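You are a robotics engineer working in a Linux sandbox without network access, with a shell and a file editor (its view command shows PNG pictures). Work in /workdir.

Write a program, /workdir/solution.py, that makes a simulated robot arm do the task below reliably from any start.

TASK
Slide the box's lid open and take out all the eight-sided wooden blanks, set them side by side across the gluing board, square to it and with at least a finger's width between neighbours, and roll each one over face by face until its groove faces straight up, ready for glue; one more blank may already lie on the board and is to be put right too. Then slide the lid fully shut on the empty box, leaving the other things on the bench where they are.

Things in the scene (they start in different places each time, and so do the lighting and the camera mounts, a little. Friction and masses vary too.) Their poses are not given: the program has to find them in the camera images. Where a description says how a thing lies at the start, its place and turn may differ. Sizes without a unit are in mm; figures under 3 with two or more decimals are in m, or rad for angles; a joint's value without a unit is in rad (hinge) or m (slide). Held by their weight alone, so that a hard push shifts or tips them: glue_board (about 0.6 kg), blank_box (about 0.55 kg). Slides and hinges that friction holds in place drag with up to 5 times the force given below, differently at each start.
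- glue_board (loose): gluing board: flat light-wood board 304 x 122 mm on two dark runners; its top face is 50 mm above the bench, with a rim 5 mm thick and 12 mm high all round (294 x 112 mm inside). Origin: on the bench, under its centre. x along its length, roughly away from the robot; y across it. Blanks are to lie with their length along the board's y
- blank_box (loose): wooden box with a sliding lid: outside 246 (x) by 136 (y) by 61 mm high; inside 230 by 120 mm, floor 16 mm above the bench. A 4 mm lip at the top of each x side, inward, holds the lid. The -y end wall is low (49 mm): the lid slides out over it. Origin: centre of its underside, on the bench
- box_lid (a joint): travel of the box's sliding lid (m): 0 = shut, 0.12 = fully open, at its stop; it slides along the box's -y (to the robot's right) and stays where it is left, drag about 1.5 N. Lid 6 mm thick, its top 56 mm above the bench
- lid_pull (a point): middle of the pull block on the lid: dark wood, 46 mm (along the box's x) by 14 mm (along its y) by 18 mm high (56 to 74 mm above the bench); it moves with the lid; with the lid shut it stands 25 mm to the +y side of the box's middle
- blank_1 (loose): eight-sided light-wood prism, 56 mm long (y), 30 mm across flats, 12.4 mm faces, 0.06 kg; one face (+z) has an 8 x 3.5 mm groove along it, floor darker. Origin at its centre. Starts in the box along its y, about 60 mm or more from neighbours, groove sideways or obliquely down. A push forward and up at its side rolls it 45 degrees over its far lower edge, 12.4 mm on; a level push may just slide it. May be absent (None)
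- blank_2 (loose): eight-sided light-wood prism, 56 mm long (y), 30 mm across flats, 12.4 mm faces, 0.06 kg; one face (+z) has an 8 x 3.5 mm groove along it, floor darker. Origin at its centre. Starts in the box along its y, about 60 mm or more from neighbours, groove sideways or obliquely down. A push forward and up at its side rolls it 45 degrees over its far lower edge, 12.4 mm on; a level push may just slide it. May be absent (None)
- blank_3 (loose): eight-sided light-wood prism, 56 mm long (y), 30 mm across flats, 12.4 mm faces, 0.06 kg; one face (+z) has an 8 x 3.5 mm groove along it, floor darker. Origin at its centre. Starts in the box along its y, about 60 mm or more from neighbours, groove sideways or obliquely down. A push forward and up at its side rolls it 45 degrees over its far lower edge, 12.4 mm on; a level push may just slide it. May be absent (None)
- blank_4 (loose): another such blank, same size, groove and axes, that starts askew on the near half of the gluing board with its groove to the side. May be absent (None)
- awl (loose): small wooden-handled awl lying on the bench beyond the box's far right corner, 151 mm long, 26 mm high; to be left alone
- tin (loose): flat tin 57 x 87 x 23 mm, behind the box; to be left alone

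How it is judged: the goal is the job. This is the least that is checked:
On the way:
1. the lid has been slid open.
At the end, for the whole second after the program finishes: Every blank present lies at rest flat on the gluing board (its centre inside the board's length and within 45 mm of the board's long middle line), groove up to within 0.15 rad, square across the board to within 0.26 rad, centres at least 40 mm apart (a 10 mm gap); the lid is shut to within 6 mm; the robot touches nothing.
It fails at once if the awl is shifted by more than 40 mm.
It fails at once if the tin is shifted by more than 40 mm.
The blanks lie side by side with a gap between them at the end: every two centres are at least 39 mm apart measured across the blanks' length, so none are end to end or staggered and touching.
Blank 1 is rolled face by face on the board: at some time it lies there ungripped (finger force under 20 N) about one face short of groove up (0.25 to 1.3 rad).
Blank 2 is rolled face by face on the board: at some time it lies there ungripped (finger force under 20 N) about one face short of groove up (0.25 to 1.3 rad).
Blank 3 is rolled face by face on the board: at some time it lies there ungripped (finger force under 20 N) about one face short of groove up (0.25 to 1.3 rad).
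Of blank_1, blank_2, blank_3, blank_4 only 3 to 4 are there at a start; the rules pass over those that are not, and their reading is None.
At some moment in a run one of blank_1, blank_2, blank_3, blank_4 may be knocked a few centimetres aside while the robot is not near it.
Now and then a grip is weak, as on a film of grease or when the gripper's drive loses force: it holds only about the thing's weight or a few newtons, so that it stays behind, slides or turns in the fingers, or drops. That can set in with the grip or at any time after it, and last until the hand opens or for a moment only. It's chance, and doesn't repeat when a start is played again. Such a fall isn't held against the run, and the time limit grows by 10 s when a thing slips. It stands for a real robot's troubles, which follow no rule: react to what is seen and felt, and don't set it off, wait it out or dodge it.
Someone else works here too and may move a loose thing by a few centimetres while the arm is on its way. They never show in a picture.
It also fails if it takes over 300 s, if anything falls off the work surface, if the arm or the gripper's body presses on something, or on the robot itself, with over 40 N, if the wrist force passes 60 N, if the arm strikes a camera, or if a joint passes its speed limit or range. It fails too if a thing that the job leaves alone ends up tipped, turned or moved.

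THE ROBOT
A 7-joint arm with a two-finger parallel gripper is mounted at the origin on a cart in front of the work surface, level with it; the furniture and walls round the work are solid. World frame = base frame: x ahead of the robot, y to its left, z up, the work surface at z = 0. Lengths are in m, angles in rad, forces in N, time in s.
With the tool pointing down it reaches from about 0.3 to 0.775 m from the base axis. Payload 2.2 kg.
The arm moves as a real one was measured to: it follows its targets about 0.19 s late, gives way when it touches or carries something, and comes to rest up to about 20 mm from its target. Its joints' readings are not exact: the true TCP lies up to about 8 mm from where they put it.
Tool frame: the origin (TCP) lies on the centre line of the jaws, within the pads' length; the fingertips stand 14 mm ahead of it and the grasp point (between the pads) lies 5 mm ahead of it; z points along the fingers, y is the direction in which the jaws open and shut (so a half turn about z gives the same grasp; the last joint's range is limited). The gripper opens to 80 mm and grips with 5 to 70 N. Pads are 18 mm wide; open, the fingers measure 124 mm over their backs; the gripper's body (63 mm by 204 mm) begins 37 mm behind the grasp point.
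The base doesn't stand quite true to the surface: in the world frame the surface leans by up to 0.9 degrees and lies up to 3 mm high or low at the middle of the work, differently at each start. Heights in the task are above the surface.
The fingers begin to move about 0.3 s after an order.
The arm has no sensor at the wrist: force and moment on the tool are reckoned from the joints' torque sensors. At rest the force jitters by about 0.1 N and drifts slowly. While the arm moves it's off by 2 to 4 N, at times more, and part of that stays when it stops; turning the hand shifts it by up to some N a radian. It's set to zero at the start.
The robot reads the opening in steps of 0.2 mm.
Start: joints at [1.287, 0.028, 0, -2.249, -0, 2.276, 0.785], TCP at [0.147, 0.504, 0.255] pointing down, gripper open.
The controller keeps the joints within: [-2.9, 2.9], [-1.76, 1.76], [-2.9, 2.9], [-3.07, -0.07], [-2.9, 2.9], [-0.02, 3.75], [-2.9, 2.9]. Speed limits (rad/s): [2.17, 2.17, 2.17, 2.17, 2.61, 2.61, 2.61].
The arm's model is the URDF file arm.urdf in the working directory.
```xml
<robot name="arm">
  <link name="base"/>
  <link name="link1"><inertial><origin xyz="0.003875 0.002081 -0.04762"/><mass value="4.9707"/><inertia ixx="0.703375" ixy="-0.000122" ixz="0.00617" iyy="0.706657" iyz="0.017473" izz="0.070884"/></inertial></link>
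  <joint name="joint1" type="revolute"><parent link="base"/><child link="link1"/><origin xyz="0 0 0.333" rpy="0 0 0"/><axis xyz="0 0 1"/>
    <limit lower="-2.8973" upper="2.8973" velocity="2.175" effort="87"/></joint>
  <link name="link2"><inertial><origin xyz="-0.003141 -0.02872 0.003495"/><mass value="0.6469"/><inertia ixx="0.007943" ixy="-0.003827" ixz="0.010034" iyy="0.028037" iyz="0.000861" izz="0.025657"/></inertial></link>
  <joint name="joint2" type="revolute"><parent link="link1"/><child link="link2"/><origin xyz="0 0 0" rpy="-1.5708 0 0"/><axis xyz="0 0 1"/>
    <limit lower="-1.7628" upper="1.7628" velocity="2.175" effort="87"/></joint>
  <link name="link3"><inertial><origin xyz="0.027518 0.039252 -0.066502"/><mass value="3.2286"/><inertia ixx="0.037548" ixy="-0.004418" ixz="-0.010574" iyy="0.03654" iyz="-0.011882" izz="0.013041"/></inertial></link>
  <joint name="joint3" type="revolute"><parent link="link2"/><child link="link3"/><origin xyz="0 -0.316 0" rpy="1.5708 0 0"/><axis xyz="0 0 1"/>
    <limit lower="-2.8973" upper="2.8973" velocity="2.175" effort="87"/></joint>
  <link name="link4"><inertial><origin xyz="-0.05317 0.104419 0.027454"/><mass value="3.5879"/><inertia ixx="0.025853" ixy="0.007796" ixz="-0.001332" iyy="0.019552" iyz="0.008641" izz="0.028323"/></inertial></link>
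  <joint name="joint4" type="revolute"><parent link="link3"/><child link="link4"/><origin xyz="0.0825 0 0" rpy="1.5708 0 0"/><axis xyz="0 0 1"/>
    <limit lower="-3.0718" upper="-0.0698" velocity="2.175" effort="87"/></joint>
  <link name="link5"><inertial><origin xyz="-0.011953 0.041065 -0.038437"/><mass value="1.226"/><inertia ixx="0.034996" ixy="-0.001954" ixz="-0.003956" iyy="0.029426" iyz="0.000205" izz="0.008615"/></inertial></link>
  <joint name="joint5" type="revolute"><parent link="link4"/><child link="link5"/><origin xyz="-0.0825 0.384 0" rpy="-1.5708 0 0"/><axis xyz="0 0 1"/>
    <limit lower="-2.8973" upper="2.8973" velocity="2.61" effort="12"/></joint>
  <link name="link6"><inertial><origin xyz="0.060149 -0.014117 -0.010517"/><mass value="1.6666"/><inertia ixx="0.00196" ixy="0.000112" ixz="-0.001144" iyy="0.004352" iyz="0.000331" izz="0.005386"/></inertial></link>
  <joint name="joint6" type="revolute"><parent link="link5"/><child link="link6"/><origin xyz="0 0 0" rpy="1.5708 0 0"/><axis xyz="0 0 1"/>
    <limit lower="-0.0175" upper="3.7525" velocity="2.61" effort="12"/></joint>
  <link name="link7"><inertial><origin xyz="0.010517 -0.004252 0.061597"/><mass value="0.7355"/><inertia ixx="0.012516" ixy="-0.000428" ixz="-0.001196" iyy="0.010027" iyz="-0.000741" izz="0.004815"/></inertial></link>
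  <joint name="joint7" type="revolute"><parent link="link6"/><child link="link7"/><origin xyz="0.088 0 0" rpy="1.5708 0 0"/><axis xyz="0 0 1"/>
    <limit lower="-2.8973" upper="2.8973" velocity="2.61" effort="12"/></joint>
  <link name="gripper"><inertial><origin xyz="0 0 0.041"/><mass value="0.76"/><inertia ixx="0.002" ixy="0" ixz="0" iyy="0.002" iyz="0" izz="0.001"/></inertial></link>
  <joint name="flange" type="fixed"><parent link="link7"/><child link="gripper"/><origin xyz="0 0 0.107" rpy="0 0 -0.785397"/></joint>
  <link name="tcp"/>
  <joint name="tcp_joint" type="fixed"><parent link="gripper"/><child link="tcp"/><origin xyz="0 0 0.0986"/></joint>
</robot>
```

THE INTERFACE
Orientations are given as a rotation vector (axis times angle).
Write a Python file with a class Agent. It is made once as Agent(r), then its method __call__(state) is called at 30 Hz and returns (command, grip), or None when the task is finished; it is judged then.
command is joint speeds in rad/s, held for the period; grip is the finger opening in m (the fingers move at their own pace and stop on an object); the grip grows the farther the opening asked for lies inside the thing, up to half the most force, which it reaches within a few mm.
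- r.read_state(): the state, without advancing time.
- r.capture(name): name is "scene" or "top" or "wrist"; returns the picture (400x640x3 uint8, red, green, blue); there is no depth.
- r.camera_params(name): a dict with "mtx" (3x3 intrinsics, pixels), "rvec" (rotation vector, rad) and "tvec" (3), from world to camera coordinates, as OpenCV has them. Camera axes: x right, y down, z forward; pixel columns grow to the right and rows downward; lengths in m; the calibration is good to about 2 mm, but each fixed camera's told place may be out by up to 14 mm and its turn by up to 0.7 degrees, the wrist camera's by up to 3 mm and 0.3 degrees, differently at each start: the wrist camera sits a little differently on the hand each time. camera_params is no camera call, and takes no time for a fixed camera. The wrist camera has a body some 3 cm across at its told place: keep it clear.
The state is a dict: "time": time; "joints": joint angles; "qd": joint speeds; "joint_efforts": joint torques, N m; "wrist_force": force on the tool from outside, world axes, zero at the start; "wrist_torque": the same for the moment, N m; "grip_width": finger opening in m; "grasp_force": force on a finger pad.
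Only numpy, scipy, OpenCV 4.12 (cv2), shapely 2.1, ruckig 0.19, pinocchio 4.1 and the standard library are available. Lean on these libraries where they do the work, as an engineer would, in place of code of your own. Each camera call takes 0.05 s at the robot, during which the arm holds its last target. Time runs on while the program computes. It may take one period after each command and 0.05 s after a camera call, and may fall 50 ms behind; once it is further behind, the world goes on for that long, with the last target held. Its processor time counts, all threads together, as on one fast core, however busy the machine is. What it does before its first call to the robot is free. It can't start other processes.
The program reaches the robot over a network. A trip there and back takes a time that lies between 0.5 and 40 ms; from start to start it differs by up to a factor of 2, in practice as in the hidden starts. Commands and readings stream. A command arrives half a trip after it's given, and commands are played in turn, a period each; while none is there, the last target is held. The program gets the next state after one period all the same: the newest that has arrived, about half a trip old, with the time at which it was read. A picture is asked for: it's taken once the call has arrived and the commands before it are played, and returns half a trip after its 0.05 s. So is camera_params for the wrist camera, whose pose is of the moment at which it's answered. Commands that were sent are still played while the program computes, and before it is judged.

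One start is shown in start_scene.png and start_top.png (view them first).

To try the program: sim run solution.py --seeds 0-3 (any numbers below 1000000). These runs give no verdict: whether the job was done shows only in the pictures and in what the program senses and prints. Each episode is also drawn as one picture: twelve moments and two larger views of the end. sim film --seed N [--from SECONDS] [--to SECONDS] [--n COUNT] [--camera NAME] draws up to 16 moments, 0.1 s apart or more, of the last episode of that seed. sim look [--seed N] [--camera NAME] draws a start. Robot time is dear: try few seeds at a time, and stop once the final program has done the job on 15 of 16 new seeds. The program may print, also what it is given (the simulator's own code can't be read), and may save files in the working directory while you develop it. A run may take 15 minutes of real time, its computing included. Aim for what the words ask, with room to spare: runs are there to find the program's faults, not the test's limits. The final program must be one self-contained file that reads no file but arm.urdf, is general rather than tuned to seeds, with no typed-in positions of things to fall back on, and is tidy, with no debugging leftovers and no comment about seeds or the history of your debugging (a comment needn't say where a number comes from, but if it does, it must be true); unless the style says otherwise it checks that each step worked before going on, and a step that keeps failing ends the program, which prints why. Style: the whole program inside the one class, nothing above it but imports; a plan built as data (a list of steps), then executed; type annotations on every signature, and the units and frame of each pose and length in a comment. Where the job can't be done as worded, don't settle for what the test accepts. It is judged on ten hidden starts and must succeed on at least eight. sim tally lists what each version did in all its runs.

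View /workdir/start_scene.png

View /workdir/start_top.png

```bash
cd /workdir; ls -la; sim --help; sim run --help; sim look --help; sim film --help; nproc; python -V
```

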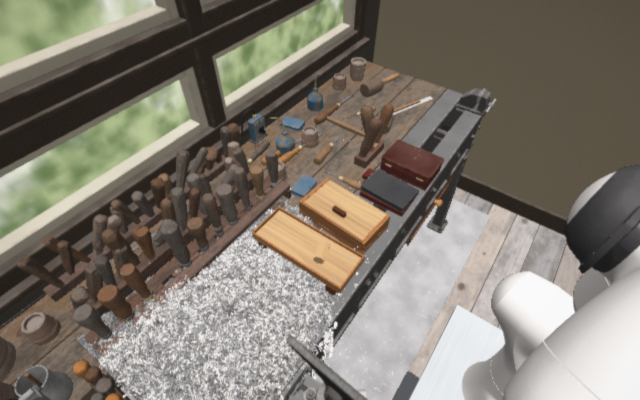

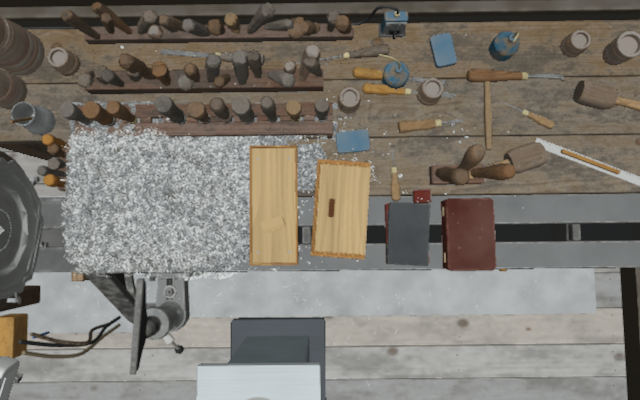

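```text
total 744
drwxr-xr-x  3 agent agent   4096 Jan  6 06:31 .
drwxr-xr-x 23 root  root    4096 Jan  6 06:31 ..
-rw-r--r--  1 agent agent   3571 Jan  1  1970 arm.urdf
drwxr-xr-x  2 agent agent   4096 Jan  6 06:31 pics
-rw-r--r--  1 agent agent 396223 Jan  1  1970 start_scene.png
-rw-r--r--  1 agent agent 344549 Jan  1  1970 start_top.png
usage: sim [-h] {run,look,film,tally} ...

positional arguments:
  {run,look,film,tally}

options:
  -h, --help            show this help message and exit
usage: sim run [-h] [--seeds SEEDS] [--film] program

positional arguments:
  program

options:
  -h, --help     show this help message and exit
  --seeds SEEDS
  --film
usage: sim look [-h] [--seed SEED] [--camera CAMERA]

options:
  -h, --help       show this help message and exit
  --seed SEED
  --camera CAMERA
usage: sim film [-h] [--seed SEED] [--from START] [--to STOP] [--n N]
                [--camera CAMERA]

options:
  -h, --help       show this help message and exit
  --seed SEED
  --from START
  --to STOP
  --n N
  --camera CAMERA
4
Python 3.13.15
```

```bash
cd /workdir; mkdir -p dev; cat > dev/p0.py <<'E'
import numpy as np, cv2, pickle, os
class Agent:
    def __init__(s,r):
        s.r=r; s.k=0
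    def __call__(s,st):
        if s.k==0:
            print(st); print(os.getcwd())
            n=len([f for f in os.listdir('dev') if f.startswith('top')])
            for c in ['scene','top','wrist']:
                im=s.r.capture(c); print(c,s.r.camera_params(c), s.r.read_state()['time'])
                cv2.imwrite(f'dev/{c}{n}.png',im[:,:,::-1])
        s.k+=1
        if s.k>3: return None
        return np.zeros(7),0.08
E
time sim run dev/p0.py --seeds 0-1; ls dev pics; python -c "import cv2,pinocchio,ruckig,scipy,matplotlib"
```

```text
seed 0: ran (1.55 s)
  peaks (forces smoothed over 0.04 s; joint_speed as a share of its limit): {'wrist_N': 0.03, 'joint_speed': 0.0}
  printed:
    {'time': 0.0, 'joints': array([ 1.28689771e+00,  3.36865627e-02,  1.04323048e-04, -2.24791975e+00,
           -8.84043809e-06,  2.27632020e+00,  7.85404364e-01]), 'qd': array([-8.46515140e-04, -3.40186191e-04, -6.84868359e-04,  9.88265196e-05,
            2.57888307e-04,  1.17460759e-03,  9.98435802e-05]), 'joint_efforts': array([-1.36274603e-01, -3.02765509e+01, -1.51035191e-02,  2.12411611e+01,
            4.66350934e-01,  2.42018565e+00, -6.14374607e-02]), 'wrist_force': array([0., 0., 0.]), 'wrist_torque': array([-0.00430492, -0.00278458, -0.00647528]), 'grasp_force': 0.0, 'grip_width': 0.080456}
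    /workdir
    scene {'mtx': array([[367.21997483,   0.        , 317.68146883],
           [  0.        , 367.21997483, 204.94412703],
           [  0.        ,   0.        ,   1.        ]]), 'rvec': array([ 0.75665309, -2.69655674,  0.91476978]), 'tvec': array([0.39742614, 0.39959694, 0.84196609])} 0.05
    top {'mtx': array([[524.91814346,   0.        , 315.02974452],
           [  0.        , 524.91814346, 193.88112877],
           [  0.        ,   0.        ,   1.        ]]), 'rvec': array([ 2.1694683 , -2.17671642,  0.08776307]), 'tvec': array([-0.14705609,  0.624414  ,  1.33577286])} 0.1
    wrist {'mtx': array([[447.14816469,   0.        , 318.3658962 ],
           [  0.        , 447.14816469, 202.92220899],
           [  0.        ,   0.        ,   1.        ]]), 'rvec': array([-2.75306681,  0.3938873 ,  0.07314358]), 'tvec': array([0.00460434, 0.44506215, 0.52242286])} 0.15
seed 1: ran (1.55 s)
  peaks (forces smoothed over 0.04 s; joint_speed as a share of its limit): {'wrist_N': 0.04, 'joint_speed': 0.0}
  printed:
    {'time': 0.0, 'joints': array([ 1.28690070e+00,  3.37181598e-02,  1.00582664e-04, -2.24791850e+00,
           -8.29567030e-06,  2.27633125e+00,  7.85398822e-01]), 'qd': array([-0.00070833,  0.00014126,  0.00086821,  0.0007728 ,  0.00061498,
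            0.00051732,  0.00020266]), 'joint_efforts': array([ -0.41070701, -29.94641864,  -0.25716246,  21.44687852,
             0.53137278,   2.46725465,  -0.0627111 ]), 'wrist_force': array([0., 0., 0.]), 'wrist_torque': array([ 0.00638987, -0.01461972,  0.00432539]), 'grasp_force': 0.0, 'grip_width': 0.080456}
    /workdir
    scene {'mtx': array([[367.21997483,   0.        , 317.68146883],
           [  0.        , 367.21997483, 204.94412703],
           [  0.        ,   0.        ,   1.        ]]), 'rvec': array([ 0.85381398, -2.66471521,  0.92166374]), 'tvec': array([0.43002699, 0.41950387, 0.82886661])} 0.05
    top {'mtx': array([[524.91814346,   0.        , 315.02974452],
           [  0.        , 524.91814346, 193.88112877],
           [  0.        ,   0.        ,   1.        ]]), 'rvec': array([ 2.17506876, -2.21669317,  0.0586994 ]), 'tvec': array([-0.1454641 ,  0.58409651,  1.34318369])} 0.1
    wrist {'mtx': array([[447.14816469,   0.        , 318.3658962 ],
           [  0.        , 447.14816469, 202.92220899],
           [  0.        ,   0.        ,   1.        ]]), 'rvec': array([-2.75304591,  0.39388432,  0.07314794]), 'tvec': array([0.00460461, 0.44505848, 0.52241654])} 0.15
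seed 0 drawn, picture: /workdir/pics/film_2_0.png
seed 1 drawn, picture: /workdir/pics/film_2_1.png
2 run
dev:
p0.py
scene0.png
top0.png
wrist0.png

pics:
film_2_0.png
film_2_1.png

real	0m49.312s
user	0m0.057s
sys	0m0.012s
Traceback (most recent call last):
  File "<string>", line 1, in <module>
    import cv2,pinocchio,ruckig,scipy,matplotlib
ModuleNotFoundError: No module named 'matplotlib'
```

View /workdir/pics/film_2_0.png

View /workdir/dev/wrist0.png

```bash
cd /workdir; for s in 2 3 4 5 6 7; do sim look --seed $s --camera top; done; ls pics
```

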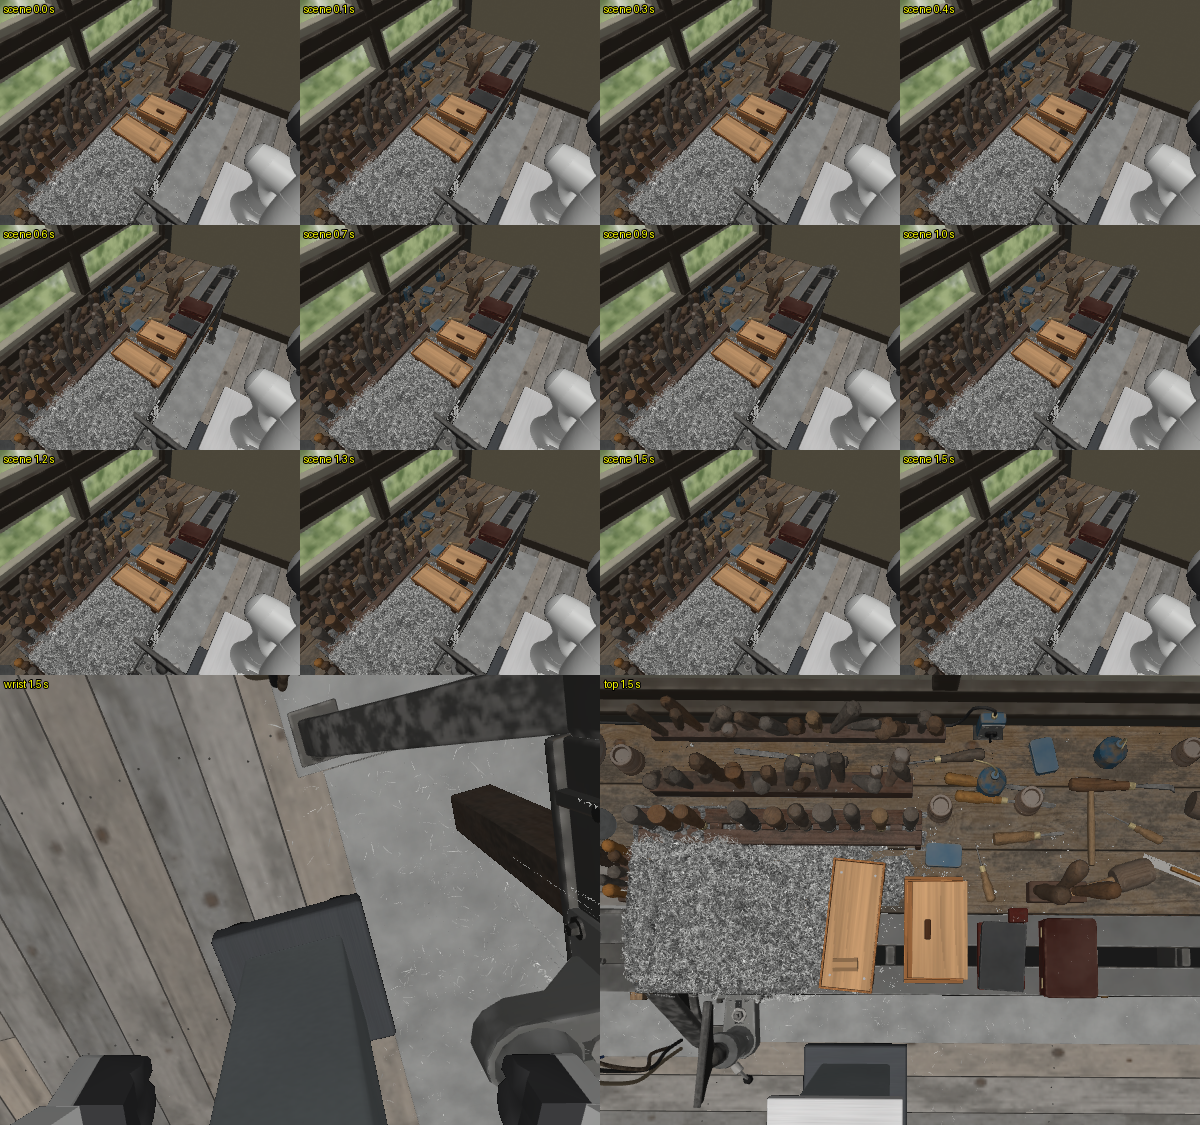

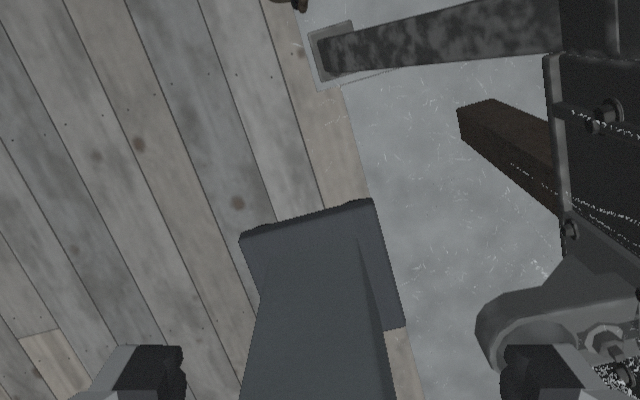

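```text
picture: /workdir/pics/look_1.png
picture: /workdir/pics/look_2.png
picture: /workdir/pics/look_3.png
picture: /workdir/pics/look_4.png
picture: /workdir/pics/look_5.png
picture: /workdir/pics/look_6.png
film_2_0.png
film_2_1.png
look_1.png
look_2.png
look_3.png
look_4.png
look_5.png
look_6.png
```

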